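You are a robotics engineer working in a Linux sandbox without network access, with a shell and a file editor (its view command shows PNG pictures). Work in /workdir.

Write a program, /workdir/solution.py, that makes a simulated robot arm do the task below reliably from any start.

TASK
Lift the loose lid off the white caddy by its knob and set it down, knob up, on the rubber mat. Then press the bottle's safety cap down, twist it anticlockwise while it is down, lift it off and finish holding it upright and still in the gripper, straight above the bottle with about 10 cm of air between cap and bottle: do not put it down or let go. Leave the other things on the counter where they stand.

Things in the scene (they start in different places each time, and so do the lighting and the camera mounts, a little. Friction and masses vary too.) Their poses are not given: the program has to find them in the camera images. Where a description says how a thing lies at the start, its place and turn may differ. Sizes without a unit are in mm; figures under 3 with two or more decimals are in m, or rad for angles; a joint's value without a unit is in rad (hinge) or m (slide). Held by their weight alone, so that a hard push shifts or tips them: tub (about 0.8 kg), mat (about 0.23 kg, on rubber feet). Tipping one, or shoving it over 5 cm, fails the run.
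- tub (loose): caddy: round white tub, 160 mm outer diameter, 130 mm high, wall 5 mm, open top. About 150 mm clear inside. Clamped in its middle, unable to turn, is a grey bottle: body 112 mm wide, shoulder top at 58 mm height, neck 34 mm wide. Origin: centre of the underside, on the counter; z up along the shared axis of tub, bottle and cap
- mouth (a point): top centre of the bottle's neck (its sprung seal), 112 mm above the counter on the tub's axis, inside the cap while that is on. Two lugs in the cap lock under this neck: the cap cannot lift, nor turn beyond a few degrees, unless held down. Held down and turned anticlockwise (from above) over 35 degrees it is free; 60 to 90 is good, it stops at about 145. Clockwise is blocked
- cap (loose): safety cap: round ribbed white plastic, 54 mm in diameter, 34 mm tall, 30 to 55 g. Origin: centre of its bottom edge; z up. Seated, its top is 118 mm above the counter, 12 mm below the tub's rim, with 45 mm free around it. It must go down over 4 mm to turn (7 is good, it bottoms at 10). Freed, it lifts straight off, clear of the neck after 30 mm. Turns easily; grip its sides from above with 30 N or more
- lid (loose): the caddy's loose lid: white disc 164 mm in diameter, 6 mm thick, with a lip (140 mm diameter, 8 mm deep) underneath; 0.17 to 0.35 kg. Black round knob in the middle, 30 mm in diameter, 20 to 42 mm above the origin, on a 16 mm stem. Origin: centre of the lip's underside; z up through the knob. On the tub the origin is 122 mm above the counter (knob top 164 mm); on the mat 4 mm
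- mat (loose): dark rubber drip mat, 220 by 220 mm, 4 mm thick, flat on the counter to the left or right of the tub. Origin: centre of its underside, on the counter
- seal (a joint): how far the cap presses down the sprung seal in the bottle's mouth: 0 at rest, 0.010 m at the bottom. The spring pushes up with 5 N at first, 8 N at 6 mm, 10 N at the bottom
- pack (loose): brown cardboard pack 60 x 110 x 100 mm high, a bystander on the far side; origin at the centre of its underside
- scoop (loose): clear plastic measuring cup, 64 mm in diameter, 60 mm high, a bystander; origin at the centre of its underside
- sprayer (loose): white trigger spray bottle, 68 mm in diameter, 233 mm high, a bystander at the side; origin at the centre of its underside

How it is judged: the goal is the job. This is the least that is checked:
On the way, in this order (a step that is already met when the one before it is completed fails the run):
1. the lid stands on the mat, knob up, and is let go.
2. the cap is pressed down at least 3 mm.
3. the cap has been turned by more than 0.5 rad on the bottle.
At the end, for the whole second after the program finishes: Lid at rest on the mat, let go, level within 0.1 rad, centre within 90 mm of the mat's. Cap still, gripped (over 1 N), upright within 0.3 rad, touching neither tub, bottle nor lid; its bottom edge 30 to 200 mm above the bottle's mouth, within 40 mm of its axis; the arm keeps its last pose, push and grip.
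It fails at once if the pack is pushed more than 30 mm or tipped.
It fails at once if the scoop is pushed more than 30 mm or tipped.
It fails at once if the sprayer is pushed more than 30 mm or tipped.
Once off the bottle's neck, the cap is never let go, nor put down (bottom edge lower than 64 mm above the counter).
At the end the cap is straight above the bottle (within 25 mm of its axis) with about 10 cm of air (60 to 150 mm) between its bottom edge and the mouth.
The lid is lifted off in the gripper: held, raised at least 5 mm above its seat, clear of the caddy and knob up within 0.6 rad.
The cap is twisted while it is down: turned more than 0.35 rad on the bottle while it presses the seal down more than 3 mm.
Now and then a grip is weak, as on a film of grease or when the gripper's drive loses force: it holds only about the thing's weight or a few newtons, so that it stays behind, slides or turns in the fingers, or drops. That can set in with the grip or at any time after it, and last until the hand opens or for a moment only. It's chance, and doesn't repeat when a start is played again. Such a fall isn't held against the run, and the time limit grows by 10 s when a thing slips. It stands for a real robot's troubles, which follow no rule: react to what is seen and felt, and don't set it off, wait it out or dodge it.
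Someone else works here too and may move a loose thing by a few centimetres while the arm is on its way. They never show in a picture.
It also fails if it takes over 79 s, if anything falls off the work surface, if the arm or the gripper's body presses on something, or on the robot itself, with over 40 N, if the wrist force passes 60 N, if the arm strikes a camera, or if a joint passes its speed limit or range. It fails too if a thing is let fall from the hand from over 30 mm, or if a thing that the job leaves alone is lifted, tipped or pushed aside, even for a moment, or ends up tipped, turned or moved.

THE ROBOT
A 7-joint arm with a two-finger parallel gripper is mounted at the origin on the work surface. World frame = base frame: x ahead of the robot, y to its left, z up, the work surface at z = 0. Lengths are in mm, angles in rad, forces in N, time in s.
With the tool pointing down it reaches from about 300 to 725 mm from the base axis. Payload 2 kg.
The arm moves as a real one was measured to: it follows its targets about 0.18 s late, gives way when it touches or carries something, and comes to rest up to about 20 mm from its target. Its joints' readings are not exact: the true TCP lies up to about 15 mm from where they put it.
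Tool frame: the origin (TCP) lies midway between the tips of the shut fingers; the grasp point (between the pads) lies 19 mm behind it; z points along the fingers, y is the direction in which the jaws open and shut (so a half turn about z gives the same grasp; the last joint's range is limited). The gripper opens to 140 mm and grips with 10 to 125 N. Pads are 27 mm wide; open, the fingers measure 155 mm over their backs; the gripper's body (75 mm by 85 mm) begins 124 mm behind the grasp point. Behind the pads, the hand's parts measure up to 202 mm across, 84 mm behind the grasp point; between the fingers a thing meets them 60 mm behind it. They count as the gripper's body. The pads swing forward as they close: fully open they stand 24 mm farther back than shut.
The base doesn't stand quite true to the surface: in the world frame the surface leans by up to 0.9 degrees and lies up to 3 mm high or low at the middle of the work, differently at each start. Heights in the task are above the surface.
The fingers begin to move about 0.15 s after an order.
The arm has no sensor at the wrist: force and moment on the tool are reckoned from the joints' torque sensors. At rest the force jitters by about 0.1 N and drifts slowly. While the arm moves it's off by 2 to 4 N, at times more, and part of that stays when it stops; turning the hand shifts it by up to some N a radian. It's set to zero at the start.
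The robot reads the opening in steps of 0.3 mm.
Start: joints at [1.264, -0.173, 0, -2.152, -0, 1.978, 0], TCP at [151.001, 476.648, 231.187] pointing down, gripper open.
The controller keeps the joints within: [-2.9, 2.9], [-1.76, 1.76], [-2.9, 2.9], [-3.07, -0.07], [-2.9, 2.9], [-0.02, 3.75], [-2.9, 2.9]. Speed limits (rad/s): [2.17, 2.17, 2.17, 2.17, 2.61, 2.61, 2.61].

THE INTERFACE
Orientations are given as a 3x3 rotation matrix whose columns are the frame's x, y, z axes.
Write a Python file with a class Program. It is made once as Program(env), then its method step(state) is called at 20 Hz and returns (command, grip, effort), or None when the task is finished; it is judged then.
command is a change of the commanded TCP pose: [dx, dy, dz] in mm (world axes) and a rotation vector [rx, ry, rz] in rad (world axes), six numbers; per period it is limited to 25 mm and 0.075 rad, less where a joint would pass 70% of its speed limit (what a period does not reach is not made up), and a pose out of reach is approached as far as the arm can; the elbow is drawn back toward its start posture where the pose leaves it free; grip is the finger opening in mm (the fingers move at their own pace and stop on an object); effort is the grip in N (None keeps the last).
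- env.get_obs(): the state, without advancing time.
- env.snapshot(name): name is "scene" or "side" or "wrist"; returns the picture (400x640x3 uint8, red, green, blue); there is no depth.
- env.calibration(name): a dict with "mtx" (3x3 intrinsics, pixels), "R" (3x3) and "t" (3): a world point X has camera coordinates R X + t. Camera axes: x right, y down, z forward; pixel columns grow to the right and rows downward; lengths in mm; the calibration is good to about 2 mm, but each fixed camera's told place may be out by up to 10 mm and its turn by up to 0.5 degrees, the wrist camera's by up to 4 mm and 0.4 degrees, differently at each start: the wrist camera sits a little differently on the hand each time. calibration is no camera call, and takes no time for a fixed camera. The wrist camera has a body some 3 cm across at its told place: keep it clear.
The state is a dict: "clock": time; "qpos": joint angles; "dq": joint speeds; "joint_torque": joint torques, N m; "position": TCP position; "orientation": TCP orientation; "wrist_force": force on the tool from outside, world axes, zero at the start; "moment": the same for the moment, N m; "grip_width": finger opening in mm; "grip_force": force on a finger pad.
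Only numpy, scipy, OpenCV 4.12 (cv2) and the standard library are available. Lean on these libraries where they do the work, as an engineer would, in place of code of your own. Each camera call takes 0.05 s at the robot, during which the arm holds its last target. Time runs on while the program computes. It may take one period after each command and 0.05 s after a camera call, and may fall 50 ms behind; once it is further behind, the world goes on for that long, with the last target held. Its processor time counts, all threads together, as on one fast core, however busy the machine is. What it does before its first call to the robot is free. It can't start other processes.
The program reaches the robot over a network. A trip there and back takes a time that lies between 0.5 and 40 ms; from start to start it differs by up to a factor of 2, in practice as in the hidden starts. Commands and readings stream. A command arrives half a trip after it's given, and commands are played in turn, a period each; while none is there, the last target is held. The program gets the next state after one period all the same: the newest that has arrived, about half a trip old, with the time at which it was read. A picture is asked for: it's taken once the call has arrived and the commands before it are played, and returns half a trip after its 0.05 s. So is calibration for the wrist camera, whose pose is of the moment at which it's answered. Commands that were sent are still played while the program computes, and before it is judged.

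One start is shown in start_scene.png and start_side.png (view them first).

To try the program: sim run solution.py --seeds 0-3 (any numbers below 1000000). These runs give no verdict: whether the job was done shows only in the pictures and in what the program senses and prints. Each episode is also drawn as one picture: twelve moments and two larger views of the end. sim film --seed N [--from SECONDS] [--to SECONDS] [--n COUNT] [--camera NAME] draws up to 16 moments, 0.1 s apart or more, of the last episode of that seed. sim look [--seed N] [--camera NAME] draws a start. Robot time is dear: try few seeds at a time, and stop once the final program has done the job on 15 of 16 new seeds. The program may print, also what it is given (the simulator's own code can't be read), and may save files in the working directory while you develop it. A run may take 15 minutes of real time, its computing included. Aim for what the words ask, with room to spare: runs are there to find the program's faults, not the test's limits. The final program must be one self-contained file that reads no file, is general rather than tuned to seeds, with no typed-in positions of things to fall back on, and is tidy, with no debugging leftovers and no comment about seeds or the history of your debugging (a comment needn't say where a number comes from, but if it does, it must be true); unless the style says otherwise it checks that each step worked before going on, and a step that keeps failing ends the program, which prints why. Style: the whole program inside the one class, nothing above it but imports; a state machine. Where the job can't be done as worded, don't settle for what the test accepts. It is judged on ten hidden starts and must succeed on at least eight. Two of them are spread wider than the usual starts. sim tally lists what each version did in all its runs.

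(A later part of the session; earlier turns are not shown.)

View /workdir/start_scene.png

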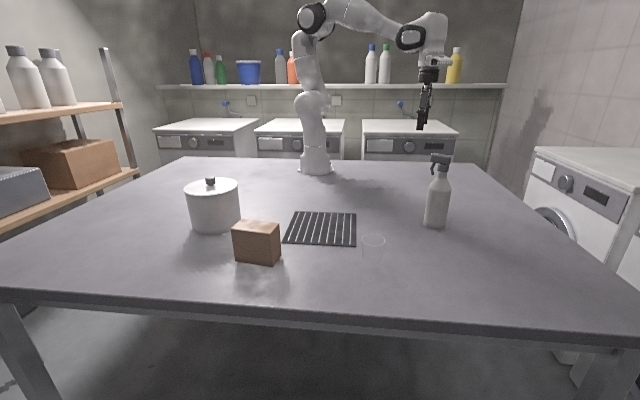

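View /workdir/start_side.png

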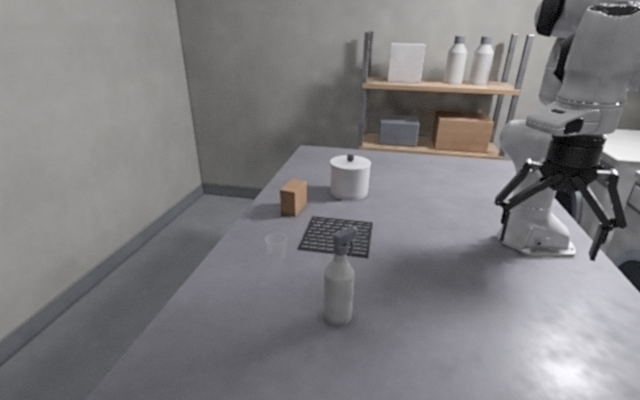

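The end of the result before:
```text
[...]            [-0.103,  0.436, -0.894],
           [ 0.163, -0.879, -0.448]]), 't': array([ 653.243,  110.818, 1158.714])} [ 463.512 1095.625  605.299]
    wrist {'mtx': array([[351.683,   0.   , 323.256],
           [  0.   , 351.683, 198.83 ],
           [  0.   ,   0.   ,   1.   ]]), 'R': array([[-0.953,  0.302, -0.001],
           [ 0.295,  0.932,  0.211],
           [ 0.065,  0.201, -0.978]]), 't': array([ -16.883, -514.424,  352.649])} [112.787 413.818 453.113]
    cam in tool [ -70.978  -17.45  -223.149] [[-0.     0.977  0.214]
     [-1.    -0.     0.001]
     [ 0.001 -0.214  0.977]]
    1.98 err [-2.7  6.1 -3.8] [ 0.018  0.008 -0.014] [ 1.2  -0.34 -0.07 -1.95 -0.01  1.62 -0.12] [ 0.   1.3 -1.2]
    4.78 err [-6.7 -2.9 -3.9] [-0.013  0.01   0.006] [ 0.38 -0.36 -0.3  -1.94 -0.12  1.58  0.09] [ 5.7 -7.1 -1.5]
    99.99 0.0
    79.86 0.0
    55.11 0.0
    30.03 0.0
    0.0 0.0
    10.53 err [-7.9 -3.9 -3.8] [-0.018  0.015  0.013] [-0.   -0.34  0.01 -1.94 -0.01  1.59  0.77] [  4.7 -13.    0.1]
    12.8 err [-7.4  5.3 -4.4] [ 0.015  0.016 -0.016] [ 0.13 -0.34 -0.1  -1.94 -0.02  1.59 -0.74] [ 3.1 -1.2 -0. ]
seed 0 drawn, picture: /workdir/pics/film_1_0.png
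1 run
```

```bash
cd /workdir; python3 -c "
import cv2,numpy as np,pickle,glob
log,sh=pickle.load(open(sorted(glob.glob('d/probe*'))[-1],'rb'))
im=[s[1][...,::-1] for s in sh[3:]]
cv2.imwrite('a.png',np.vstack([np.hstack(im[3*i:3*i+3]) for i in range(3)]))
np.set_printoptions(suppress=True,precision=2,linewidth=170)
for l in log[1::3]: print(round(l['clock'],2),l['cmd'],l['position']-l['cmd'],l['wrist_force'],l['moment'],l['grip_width'])
"
```

View /workdir/a.png

```text
0.23 [150.9  475.17 230.51] [-0.25  0.39 -0.76] [ 0.03 -0.06 -0.02] [-0.01  0.01  0.  ] 139.92
0.38 [154.31 469.96 240.88] [ -3.64   5.59 -11.13] [-0.15 -0.06  0.03] [0.   0.02 0.01] 139.92
0.53 [160.8  460.02 260.64] [ -8.63  15.07 -29.41] [-0.73  0.24 -1.68] [0.02 0.08 0.03] 139.92
0.68 [169.21 447.13 286.27] [-12.64  21.84 -42.91] [-0.91  0.88 -2.53] [ 0.08  0.05 -0.01] 139.92
0.82 [178.4  433.07 314.24] [-14.07  24.8  -45.98] [-0.35  1.3  -1.09] [ 0.19 -0.   -0.05] 139.92
0.97 [187.21 419.59 341.05] [-13.89  24.27 -42.31] [-0.04  0.88 -1.13] [ 0.11 -0.07 -0.03] 139.92
1.12 [194.47 408.47 363.15] [-12.31  20.88 -35.  ] [-0.16  0.51 -0.98] [ 0.03 -0.05 -0.03] 139.92
1.27 [199.03 401.49 377.04] [ -9.47  15.62 -24.35] [-0.02 -0.24  0.67] [-0.05 -0.    0.  ] 139.92
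1.43 [200. 400. 380.] [ -5.28   9.21 -10.49] [-0.19  0.93 -0.51] [ 0.1  -0.04 -0.05] 139.92
1.57 [200. 400. 380.] [-3.05  6.78 -3.94] [-0.43  0.73 -0.37] [ 0.05  0.03 -0.03] 139.92
1.73 [200. 400. 380.] [-3.03  6.35 -3.81] [-0.28  1.18 -1.22] [ 0.11 -0.03 -0.05] 139.92
1.88 [200. 400. 380.] [-3.    6.2  -3.83] [-0.18  1.25 -1.21] [ 0.14 -0.06 -0.05] 139.92
2.02 [200.38 399.39 380.  ] [-2.92  6.56 -3.83] [-0.06  1.51 -1.4 ] [ 0.17 -0.08 -0.07] 139.92
2.17 [205.82 390.68 380.  ] [-7.51 14.67 -3.87] [-0.52  1.8  -1.58] [ 0.21 -0.03 -0.07] 139.92
2.33 [216.97 372.85 380.  ] [-14.44  28.62  -4.15] [-1.59  1.95 -1.06] [ 0.24  0.18 -0.03] 139.92
2.48 [232.87 347.41 380.  ] [-18.98  42.42  -3.38] [-1.05  1.73 -0.86] [0.2  0.08 0.  ] 139.92
2.62 [252.57 315.88 380.  ] [-21.41  51.73  -2.42] [-0.07  1.42 -0.91] [ 0.17 -0.04 -0.03] 139.92
2.77 [275.13 279.79 380.  ] [-23.07  56.94  -1.29] [ 0.25  1.53 -0.71] [ 0.19 -0.07 -0.04] 139.92
2.92 [299.59 240.66 380.  ] [-24.38  59.55  -0.41] [ 2.18  0.56 -0.9 ] [ 0.02 -0.38 -0.08] 139.92
3.08 [325. 200. 380.] [-25.21  60.25  -0.16] [ 3.54 -0.07 -0.79] [-0.12 -0.62 -0.13] 139.92
3.23 [350.41 159.34 380.  ] [-25.33  59.26  -0.41] [ 3.17 -1.48  0.92] [-0.25 -0.49 -0.1 ] 139.92
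3.38 [374.87 120.21 380.  ] [-25.32  56.23  -1.21] [ 4.09 -2.29 -0.08] [-0.45 -0.66 -0.15] 139.92
3.52 [397.43  84.12 380.  ] [-28.62  50.14  -3.54] [ 4.76 -2.05 -0.75] [-0.42 -0.75 -0.19] 139.92
3.67 [417.13  52.59 380.  ] [-32.09  43.08  -4.4 ] [ 4.53 -3.43 -0.63] [-0.65 -0.75 -0.22] 139.92
3.83 [433.03  27.15 380.  ] [-31.35  35.76  -3.85] [ 5.75 -5.14 -0.46] [-0.93 -0.93 -0.29] 139.92
3.98 [444.18   9.32 380.  ] [-25.82  26.05  -3.86] [ 5.59 -5.38 -0.7 ] [-0.97 -0.88 -0.28] 139.92
4.12 [449.62   0.61 380.  ] [-17.95  13.24  -4.41] [ 6.64 -6.75 -0.5 ] [-1.16 -1.05 -0.34] 139.92
4.28 [450.  -0. 380.] [-10.02   0.06  -4.99] [ 6.98 -6.43 -0.78] [-1.13 -1.1  -0.35] 139.92
4.42 [450.  -0. 380.] [-6.74 -4.69 -5.29] [ 5.73 -6.46 -2.01] [-1.17 -0.89 -0.3 ] 139.92
4.58 [450.  -0. 380.] [-6.35 -3.89 -4.75] [ 5.77 -6.69 -1.58] [-1.22 -0.92 -0.3 ] 139.92
4.72 [450.  -0. 380.] [-6.63 -2.95 -4.05] [ 5.59 -6.84 -1.39] [-1.23 -0.88 -0.3 ] 139.92
5.0 [450.  -0. 380.] [-6.96 -3.   -3.71] [ 5.49 -7.05 -1.75] [-1.28 -0.88 -0.3 ] 139.92
5.15 [450.  -0. 380.] [-7.06 -2.88 -3.78] [ 5.52 -7.24 -1.92] [-1.31 -0.9  -0.31] 119.78999999999999
5.3 [450.  -0. 380.] [-7.21 -2.62 -3.74] [ 5.73 -7.31 -1.36] [-1.32 -0.92 -0.32] 99.99
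5.45 [450.  -0. 380.] [-7.37 -2.46 -3.7 ] [ 5.61 -7.44 -1.32] [-1.33 -0.9  -0.31] 99.99
5.6 [450.  -0. 380.] [-7.5  -2.48 -3.67] [ 5.64 -7.51 -1.43] [-1.32 -0.92 -0.31] 99.99
5.82 [450.  -0. 380.] [-7.53 -2.65 -3.7 ] [ 5.75 -7.32 -1.38] [-1.31 -0.91 -0.3 ] 99.99
5.97 [450.  -0. 380.] [-7.54 -2.58 -3.69] [ 5.77 -7.5  -1.35] [-1.33 -0.93 -0.32] 80.19
6.12 [450.  -0. 380.] [-7.56 -2.55 -3.67] [ 5.76 -7.32 -1.46] [-1.31 -0.92 -0.32] 79.86
6.27 [450.  -0. 380.] [-7.58 -2.56 -3.65] [ 5.81 -7.42 -1.5 ] [-1.32 -0.94 -0.32] 79.86
6.48 [450.  -0. 380.] [-7.59 -2.6  -3.64] [ 5.82 -7.28 -1.42] [-1.31 -0.95 -0.32] 79.86
6.63 [450.  -0. 380.] [-7.59 -2.66 -3.67] [ 5.77 -7.25 -1.49] [-1.3  -0.94 -0.32] 71.94
6.78 [450.  -0. 380.] [-7.61 -2.6  -3.66] [ 5.73 -7.16 -1.42] [-1.29 -0.93 -0.32] 55.11
6.93 [450.  -0. 380.] [-7.62 -2.59 -3.64] [ 5.76 -7.14 -1.45] [-1.28 -0.92 -0.32] 55.11
7.08 [450.  -0. 380.] [-7.63 -2.6  -3.63] [ 5.74 -7.17 -1.52] [-1.29 -0.9  -0.31] 55.11
7.3 [450.  -0. 380.] [-7.65 -2.65 -3.63] [ 5.77 -7.19 -1.5 ] [-1.3  -0.92 -0.32] 55.11
7.45 [450.  -0. 380.] [-7.64 -2.66 -3.63] [ 5.82 -7.32 -1.59] [-1.31 -0.93 -0.31] 34.65
7.6 [450.  -0. 380.] [-7.66 -2.61 -3.63] [ 5.88 -7.22 -1.5 ] [-1.29 -0.95 -0.32] 30.03
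7.75 [450.  -0. 380.] [-7.67 -2.61 -3.62] [ 5.92 -7.17 -1.59] [-1.29 -0.95 -0.32] 30.03
7.9 [450.  -0. 380.] [-7.68 -2.63 -3.61] [ 5.93 -7.12 -1.55] [-1.28 -0.95 -0.33] 30.03
8.12 [450.  -0. 380.] [-7.68 -2.68 -3.62] [ 6.01 -7.07 -1.51] [-1.27 -0.98 -0.32] 30.03
8.27 [450.  -0. 380.] [-7.68 -2.64 -3.63] [ 5.98 -7.06 -1.47] [-1.28 -0.96 -0.32] 0.66
8.42 [450.  -0. 380.] [-7.69 -2.63 -3.62] [ 5.96 -7.12 -1.41] [-1.27 -0.96 -0.32] 0.0
8.57 [450.  -0. 380.] [-7.7  -2.65 -3.61] [ 5.99 -7.1  -1.37] [-1.27 -0.96 -0.33] 0.0
8.78 [450.  -0. 380.] [-7.71 -2.64 -3.61] [ 5.97 -7.11 -1.41] [-1.28 -0.97 -0.32] 0.0
8.93 [450.  -0. 380.] [-7.71 -2.72 -3.62] [ 5.84 -7.03 -1.38] [-1.27 -0.95 -0.32] 7.92
9.08 [450.  -0. 380.] [-7.73 -3.39 -3.65] [ 5.14 -7.77 -1.05] [-1.36 -0.85 -0.29] 45.21
9.23 [450.  -0. 380.] [-7.76 -3.8  -3.62] [ 5.65 -7.96 -0.45] [-1.37 -0.91 -0.34] 79.53
9.38 [450.  -0. 380.] [-7.81 -3.61 -3.57] [ 6.82 -8.27 -1.09] [-1.45 -1.09 -0.42] 79.86
9.53 [450.  -0. 380.] [-7.86 -3.41 -3.58] [  6.73 -10.31  -1.16] [-1.78 -1.07 -0.49] 79.86
9.68 [450.  -0. 380.] [-7.89 -3.44 -3.64] [  5.42 -12.24  -0.56] [-2.07 -0.86 -0.52] 79.86
9.83 [450.  -0. 380.] [-7.9  -3.57 -3.68] [  5.76 -12.42  -0.08] [-2.07 -0.94 -0.57] 79.86
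9.98 [450.   0. 380.] [-7.91 -3.73 -3.74] [  4.71 -13.82   0.4 ] [-2.31 -0.78 -0.61] 79.86
10.13 [450.   0. 380.] [-7.91 -3.89 -3.77] [  4.76 -12.74   0.34] [-2.1  -0.77 -0.57] 79.86
10.28 [450.   0. 380.] [-7.9  -3.93 -3.78] [  4.78 -13.16   0.11] [-2.2  -0.77 -0.57] 79.86
10.43 [450.   0. 380.] [-7.92 -3.92 -3.8 ] [  4.7  -13.17   0.17] [-2.19 -0.77 -0.57] 79.86
10.65 [450.   0. 380.] [-7.91 -3.92 -3.79] [  4.71 -13.02   0.22] [-2.17 -0.76 -0.57] 79.86
10.8 [450.   0. 380.] [-7.91 -3.92 -3.78] [  4.73 -13.02   0.19] [-2.17 -0.77 -0.56] 79.86
10.95 [450.   0. 380.] [-7.91 -3.92 -3.79] [  4.97 -12.53  -0.58] [-2.1  -0.77 -0.58] 79.86
11.1 [450.   0. 380.] [-7.9  -3.64 -3.8 ] [  4.82 -12.7   -1.22] [-2.15 -0.73 -0.55] 79.86
11.25 [450.   0. 380.] [-7.89 -1.93 -3.81] [  4.85 -11.4   -1.1 ] [-1.97 -0.74 -0.49] 79.86
11.4 [450.   0. 380.] [-7.88 -0.03 -3.85] [ 5.79 -9.67 -0.76] [-1.67 -0.92 -0.44] 79.86
11.55 [450.   0. 380.] [-7.84  1.62 -3.97] [ 6.36 -7.61 -0.7 ] [-1.35 -1.01 -0.38] 79.86
11.7 [450.   0. 380.] [-7.74  3.28 -4.14] [ 6.46 -6.56 -0.43] [-1.16 -1.07 -0.34] 79.86
11.85 [450.   0. 380.] [-7.64  4.44 -4.25] [ 5.91 -5.29 -1.01] [-1.   -0.98 -0.26] 79.86
12.0 [450.   0. 380.] [-7.51  4.82 -4.32] [ 5.19 -4.05 -1.02] [-0.81 -0.87 -0.18] 79.86
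12.15 [450.   0. 380.] [-7.42  5.08 -4.36] [ 4.64 -2.95 -0.45] [-0.62 -0.78 -0.14] 79.86
12.3 [450.   0. 380.] [-7.4   5.26 -4.38] [ 2.68 -1.49 -0.44] [-0.38 -0.46 -0.07] 79.86
12.45 [450.   0. 380.] [-7.4   5.26 -4.38] [ 2.47 -1.39 -0.17] [-0.34 -0.43 -0.07] 79.86
12.6 [450.   0. 380.] [-7.4   5.27 -4.38] [ 3.02 -1.3  -0.02] [-0.31 -0.49 -0.09] 79.86
12.75 [450.   0. 380.] [-7.4   5.26 -4.38] [ 2.86 -1.26 -0.03] [-0.3  -0.48 -0.09] 79.86
```

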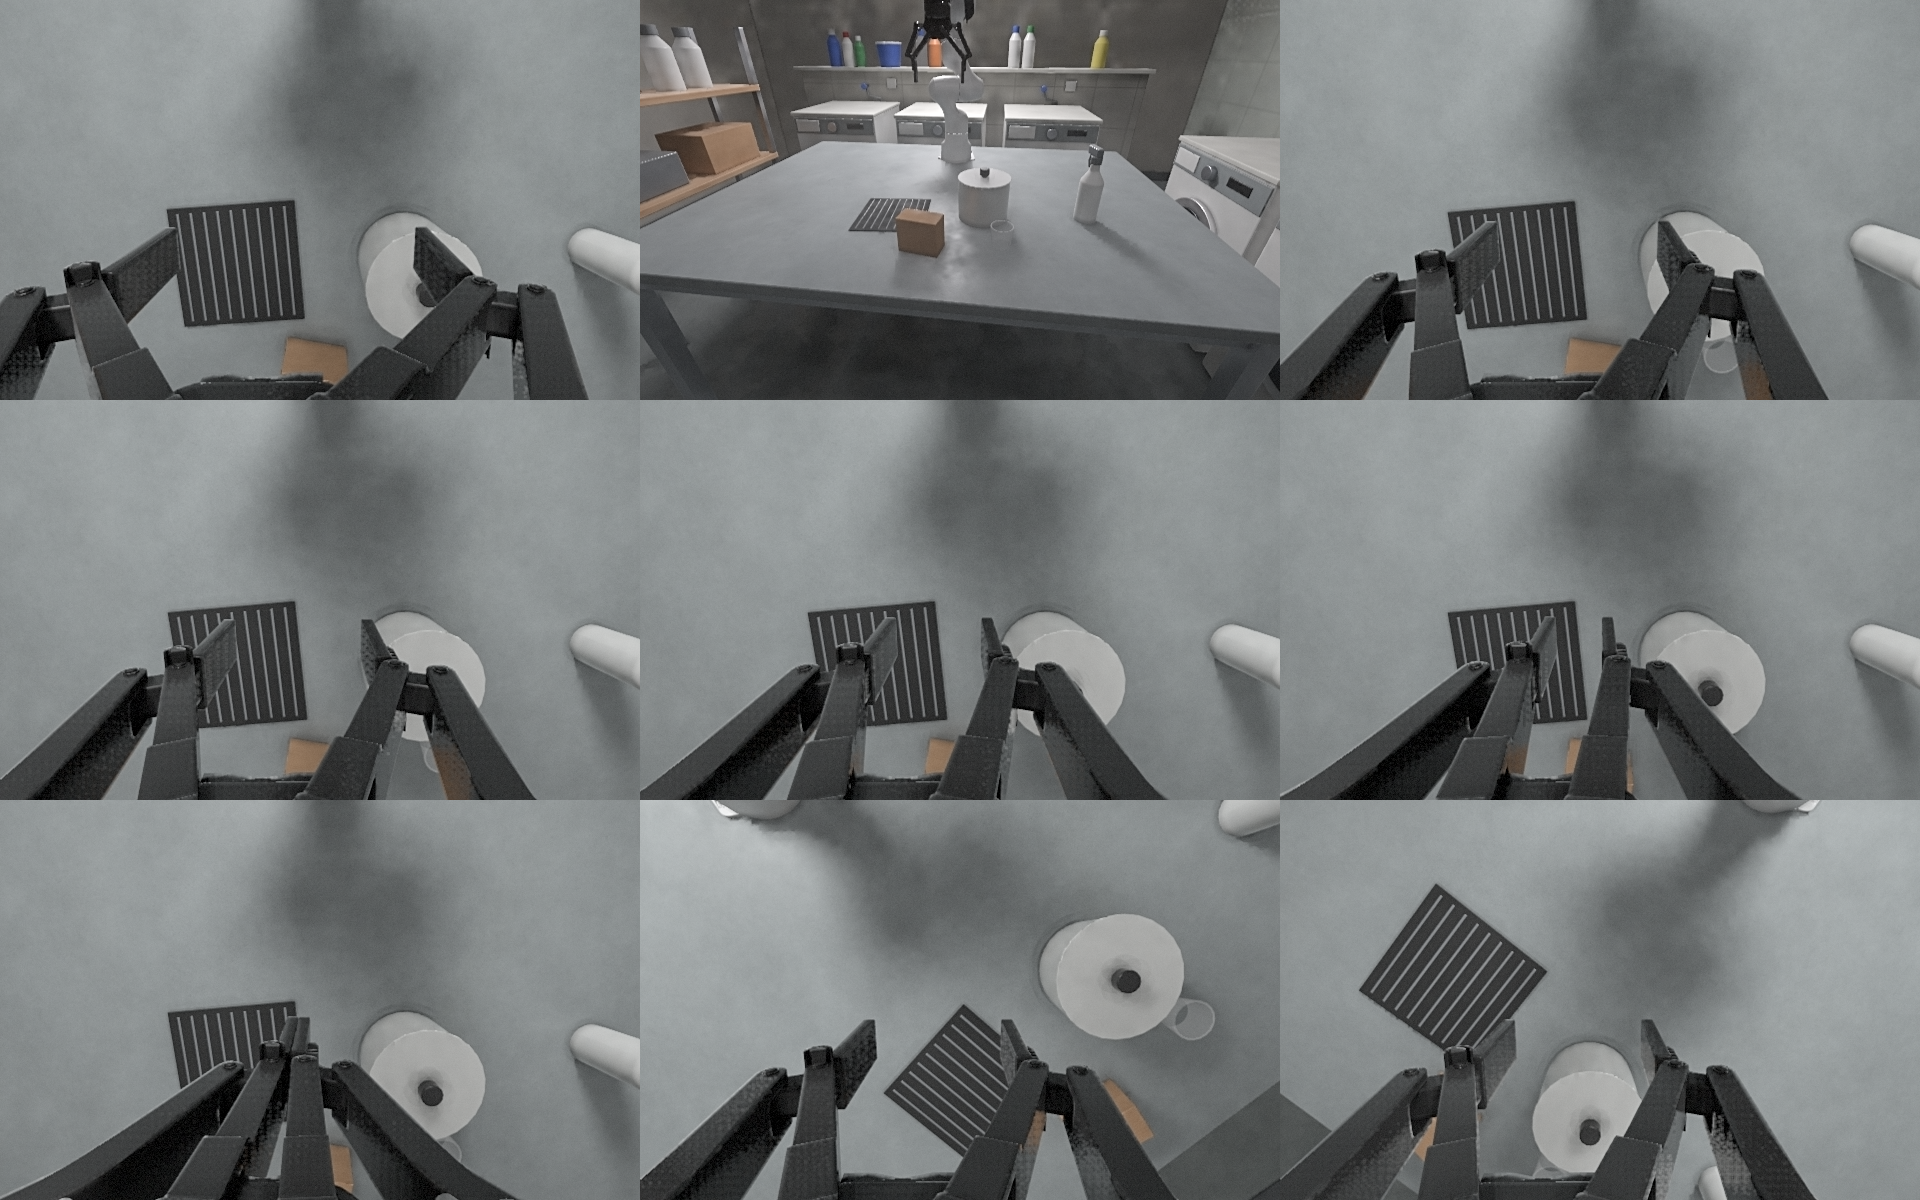

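```bash
cd /workdir; cat > grab.py <<'E'
import pickle,time
class Program:
    def __init__(s, env): s.env=env
    def step(s,st):
        d={n:(s.env.snapshot(n),s.env.calibration(n)) for n in ('scene','side','wrist')}
        d['st']=s.env.get_obs()
        pickle.dump(d,open('/workdir/d/start_%d.pkl'%(time.time()*1000),'wb'))
        return None
E
sim run grab.py --seeds 0-11 | grep -c ran; ls d; python3 -c "
import cv2,numpy as np,pickle,glob
np.set_printoptions(suppress=True,precision=3,linewidth=170)
log,sh=pickle.load(open(sorted(glob.glob('d/probe*'))[-1],'rb'))
for n,im,c,o in sh:
  if n=='wrist':
    Rt=o['orientation'];print(Rt.T@(-c['R'].T@c['t']-o['position']),(Rt.T@c['R'].T).ravel())
for l in log[150::5]: print(round(l['clock'],2),l['qpos'],l['joint_torque'])
ims=[]
for f in sorted(glob.glob('d/start*')):
  d=pickle.load(open(f,'rb'));c=d['wrist'][1];o=d['st']
  Rt=o['orientation'];print(Rt.T@(-c['R'].T@c['t']-o['position']),cv2.Rodrigues(Rt.T@c['R'].T)[0].ravel(),c['mtx'][[0,0,1],[0,2,2]])
  w=d['wrist'][0]
  ims.append(cv2.resize(np.hstack([w[205:285,130:200],w[205:285,400:470]]),None,fx=4,fy=4,interpolation=cv2.INTER_NEAREST))
cv2.imwrite('a.png',np.vstack([np.hstack(ims[3*i:3*i+3]) for i in range(4)])[...,::-1])
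"
```

View /workdir/a.png

```text
12
probe_1799215501.pkl
start_1799215631661.pkl
start_1799215632526.pkl
start_1799215632535.pkl
start_1799215632550.pkl
start_1799215634777.pkl
start_1799215635325.pkl
start_1799215636332.pkl
start_1799215636844.pkl
start_1799215638503.pkl
start_1799215639266.pkl
start_1799215639878.pkl
start_1799215640372.pkl
[ -70.982  -17.461 -223.153] [-0.     0.977  0.214 -1.    -0.     0.001  0.001 -0.214  0.977]
[ -70.978  -17.457 -223.152] [-0.     0.977  0.214 -1.    -0.     0.001  0.001 -0.214  0.977]
[ -70.977  -17.457 -223.142] [-0.     0.977  0.214 -1.    -0.     0.001  0.001 -0.214  0.977]
[ -70.986  -17.457 -223.148] [-0.     0.977  0.214 -1.    -0.     0.001  0.001 -0.214  0.977]
[ -70.983  -17.458 -223.149] [-0.     0.977  0.214 -1.    -0.     0.001  0.001 -0.214  0.977]
[ -70.981  -17.457 -223.153] [-0.     0.977  0.214 -1.    -0.     0.001  0.001 -0.214  0.977]
[ -70.983  -17.456 -223.15 ] [-0.     0.977  0.214 -1.    -0.     0.001  0.001 -0.214  0.977]
[ -70.975  -17.455 -223.147] [-0.     0.977  0.214 -1.    -0.     0.001  0.001 -0.214  0.977]
[ -70.982  -17.46  -223.151] [-0.     0.977  0.214 -1.    -0.     0.001  0.001 -0.214  0.977]
8.07 [ 0.14  -0.339 -0.108 -1.94  -0.051  1.586  0.051] [  2.421 -21.049   5.182  24.716   3.808   1.832  -0.643]
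8.32 [ 0.132 -0.339 -0.102 -1.94  -0.049  1.586  0.049] [  2.389 -21.      5.127  24.552   3.711   1.835  -0.73 ]
8.57 [ 0.122 -0.339 -0.094 -1.94  -0.046  1.586  0.047] [  2.401 -20.978   5.086  24.551   3.776   1.758  -0.69 ]
8.88 [ 0.112 -0.338 -0.086 -1.94  -0.044  1.586  0.044] [  2.285 -21.112   4.891  24.576   3.764   1.791  -0.503]
9.13 [ 0.095 -0.338 -0.075 -1.94  -0.038  1.586  0.085] [  2.569 -20.94    5.195  24.564   3.871   1.927   0.023]
9.38 [ 0.065 -0.337 -0.05  -1.94  -0.03   1.586  0.258] [  3.02  -21.16    5.27   24.334   4.05    1.621  -0.151]
9.63 [ 0.031 -0.337 -0.022 -1.94  -0.022  1.586  0.483] [  4.271 -20.817   6.147  24.429   4.729   1.929  -0.285]
9.88 [ 0.005 -0.337 -0.001 -1.94  -0.016  1.586  0.676] [  5.261 -20.472   6.868  24.095   5.199   1.882  -0.378]
10.13 [-0.004 -0.336  0.006 -1.94  -0.014  1.586  0.761] [  5.102 -20.324   6.716  24.058   5.165   1.952  -0.275]
10.38 [-0.004 -0.336  0.006 -1.94  -0.014  1.586  0.773] [  5.432 -20.437   6.737  24.202   5.284   2.     -0.326]
10.7 [-0.004 -0.336  0.006 -1.94  -0.014  1.586  0.774] [  5.485 -20.391   6.62   24.238   5.242   1.946  -0.347]
10.95 [-0.004 -0.336  0.006 -1.94  -0.014  1.586  0.743] [  6.363 -20.854   6.086  24.504   4.923   1.954  -0.969]
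11.2 [ 0.001 -0.336  0.004 -1.94  -0.014  1.586  0.551] [  6.135 -21.291   4.175  25.032   4.307   2.135  -0.922]
11.45 [ 0.036 -0.336 -0.025 -1.94  -0.014  1.586  0.247] [  4.918 -21.234   3.518  24.499   3.086   1.618  -0.731]
11.7 [ 0.077 -0.336 -0.06  -1.94  -0.014  1.587 -0.102] [  3.521 -21.079   2.576  24.113   1.783   1.528  -0.574]
11.95 [ 0.11  -0.336 -0.088 -1.939 -0.017  1.587 -0.425] [  2.303 -21.098   1.622  24.254   1.159   1.554  -0.471]
12.2 [ 0.129 -0.336 -0.103 -1.939 -0.021  1.587 -0.65 ] [  1.463 -20.913   1.035  24.865   0.628   2.182  -0.314]
12.45 [ 0.13  -0.336 -0.104 -1.939 -0.021  1.587 -0.726] [  0.683 -20.483   0.96   24.884   0.521   2.528  -0.349]
12.7 [ 0.13  -0.336 -0.104 -1.939 -0.021  1.587 -0.736] [  0.192 -20.543   1.552  24.734   0.615   2.421  -0.438]
[ -70.982  -17.461 -223.153] [-0.17   0.168 -1.564] [351.683 323.256 198.83 ]
[ -70.979  -17.453 -223.146] [-0.17   0.168 -1.564] [351.683 323.256 198.83 ]
[ -70.984  -17.448 -223.149] [-0.17   0.168 -1.564] [351.683 323.256 198.83 ]
[ -70.982  -17.451 -223.148] [-0.17   0.168 -1.564] [351.683 323.256 198.83 ]
[ -70.98   -17.45  -223.152] [-0.17   0.168 -1.564] [351.683 323.256 198.83 ]
[ -70.98   -17.454 -223.154] [-0.17   0.168 -1.564] [351.683 323.256 198.83 ]
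[ -70.982  -17.45  -223.148] [-0.17   0.168 -1.564] [351.683 323.256 198.83 ]
[ -70.979  -17.454 -223.171] [-0.17   0.168 -1.564] [351.683 323.256 198.83 ]
[ -70.984  -17.447 -223.144] [-0.17   0.168 -1.564] [351.683 323.256 198.83 ]
[ -70.972  -17.454 -223.157] [-0.17   0.168 -1.564] [351.683 323.256 198.83 ]
[ -70.976  -17.461 -223.148] [-0.17   0.168 -1.564] [351.683 323.256 198.83 ]
[ -70.982  -17.444 -223.149] [-0.17   0.168 -1.564] [351.683 323.256 198.83 ]
```

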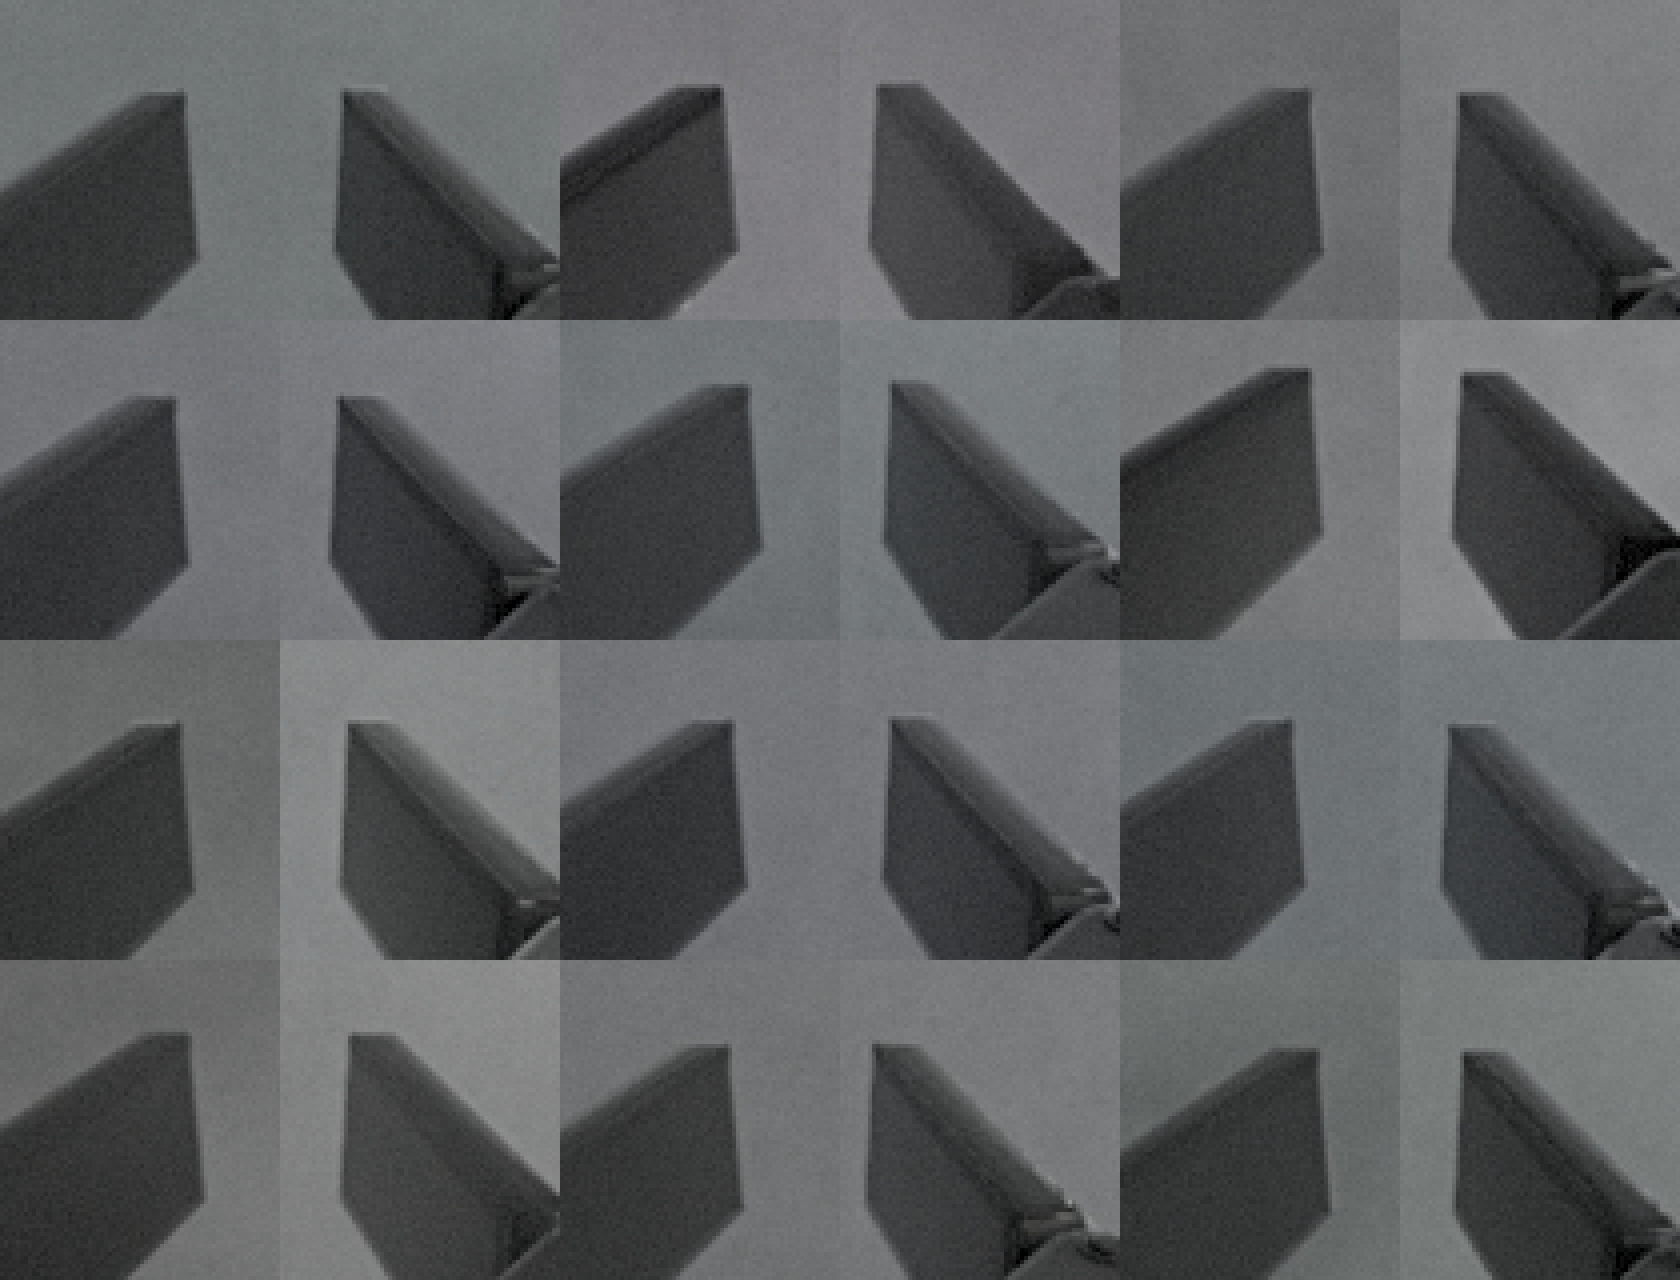

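```bash
cd /workdir; cat > t1.py <<'E'
import cv2,numpy as np,pickle,glob,time
np.set_printoptions(suppress=True,precision=2,linewidth=170)
def proj(c,X):
    Y=(np.asarray(X,float)@c['R'].T+c['t'])@c['mtx'].T; return Y[...,:2]/Y[...,2:]
def top(im,c,z,o,px,n):
    H=c['mtx']@np.c_[c['R'][:,0]*px,c['R'][:,1]*px,c['R']@np.r_[o,z]+c['t']]
    return cv2.warpPerspective(im,H,n,flags=cv2.INTER_LINEAR|cv2.WARP_INVERSE_MAP)
ims=[];allc=[]
for f in sorted(glob.glob('d/start*')):
    d=pickle.load(open(f,'rb'));w,c=d['wrist'];o=d['st']
    P=np.array([[x,y,-24] for y in (70,-70) for x in (-13.5,13.5)])
    uv=proj(c,P@o['orientation'].T+o['position'])
    g=cv2.cvtColor(w,cv2.COLOR_RGB2GRAY).astype('f4')
    out=[]
    for k,s in ((0,1),(2,-1)):
        u,v=uv[k].round().astype(int)
        p=cv2.GaussianBlur(g[v-16:v+17,u-16:u+17],(0,0),.7)
        _,m=cv2.threshold(p.astype('u1'),0,255,cv2.THRESH_BINARY_INV|cv2.THRESH_OTSU)
        yy,xx=np.nonzero(m); i=np.argmax(s*xx-yy)
        q=cv2.cornerSubPix(g,np.array([[[xx[i]+u-16,yy[i]+v-16]]],'f4'),(4,4),(-1,-1),(3,20,.01))[0,0]
        out.append(q)
    print(uv[[0,2]].ravel(),np.ravel(out)-uv[[0,2]].ravel()); allc.append(np.ravel(out)-uv[[0,2]].ravel())
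    ims.append(np.vstack([top(d[n][0],d[n][1],z,(200,-500),4,(160,250)) for n,z in (('scene',4),('side',4),('scene',136),('side',136))]))
print(np.mean(allc,0),np.std(allc,0),uv)
cv2.imwrite('a.png',np.hstack(ims)[...,::-1])
E
python3 t1.py
```

View /workdir/a.png

```text
[174.96 221.86 412.96 221.98] [0.76 5.81 2.18 5.07]
[174.96 221.87 412.97 221.98] [-5.1   4.36 -4.27  3.81]
[174.98 221.87 412.98 221.98] [2.33 5.   1.28 5.91]
[174.97 221.87 412.98 221.99] [-1.44  2.25  0.91  1.69]
[174.97 221.87 412.97 221.98] [ 1.72 -1.05 -0.86 -2.08]
[174.97 221.85 412.97 221.97] [ 2.26 -4.98  1.85 -4.05]
[174.97 221.87 412.98 221.98] [-0.3   3.45  3.62  3.02]
[174.98 221.83 412.96 221.95] [-2.28  2.89 -0.94  2.16]
[174.98 221.88 412.99 221.99] [-2.35  2.5  -1.41  3.81]
[174.97 221.84 412.97 221.95] [2.14 1.36 3.83 1.08]
[174.95 221.86 412.96 221.97] [-3.02  4.01 -5.36  3.36]
[174.98 221.87 412.99 221.98] [4.34 5.22 2.14 5.55]
[-0.08  2.57  0.25  2.44] [2.67 2.91 2.78 2.87] [[174.98 221.87]
 [179.   264.86]
 [412.99 221.98]
 [410.54 265.  ]]
```

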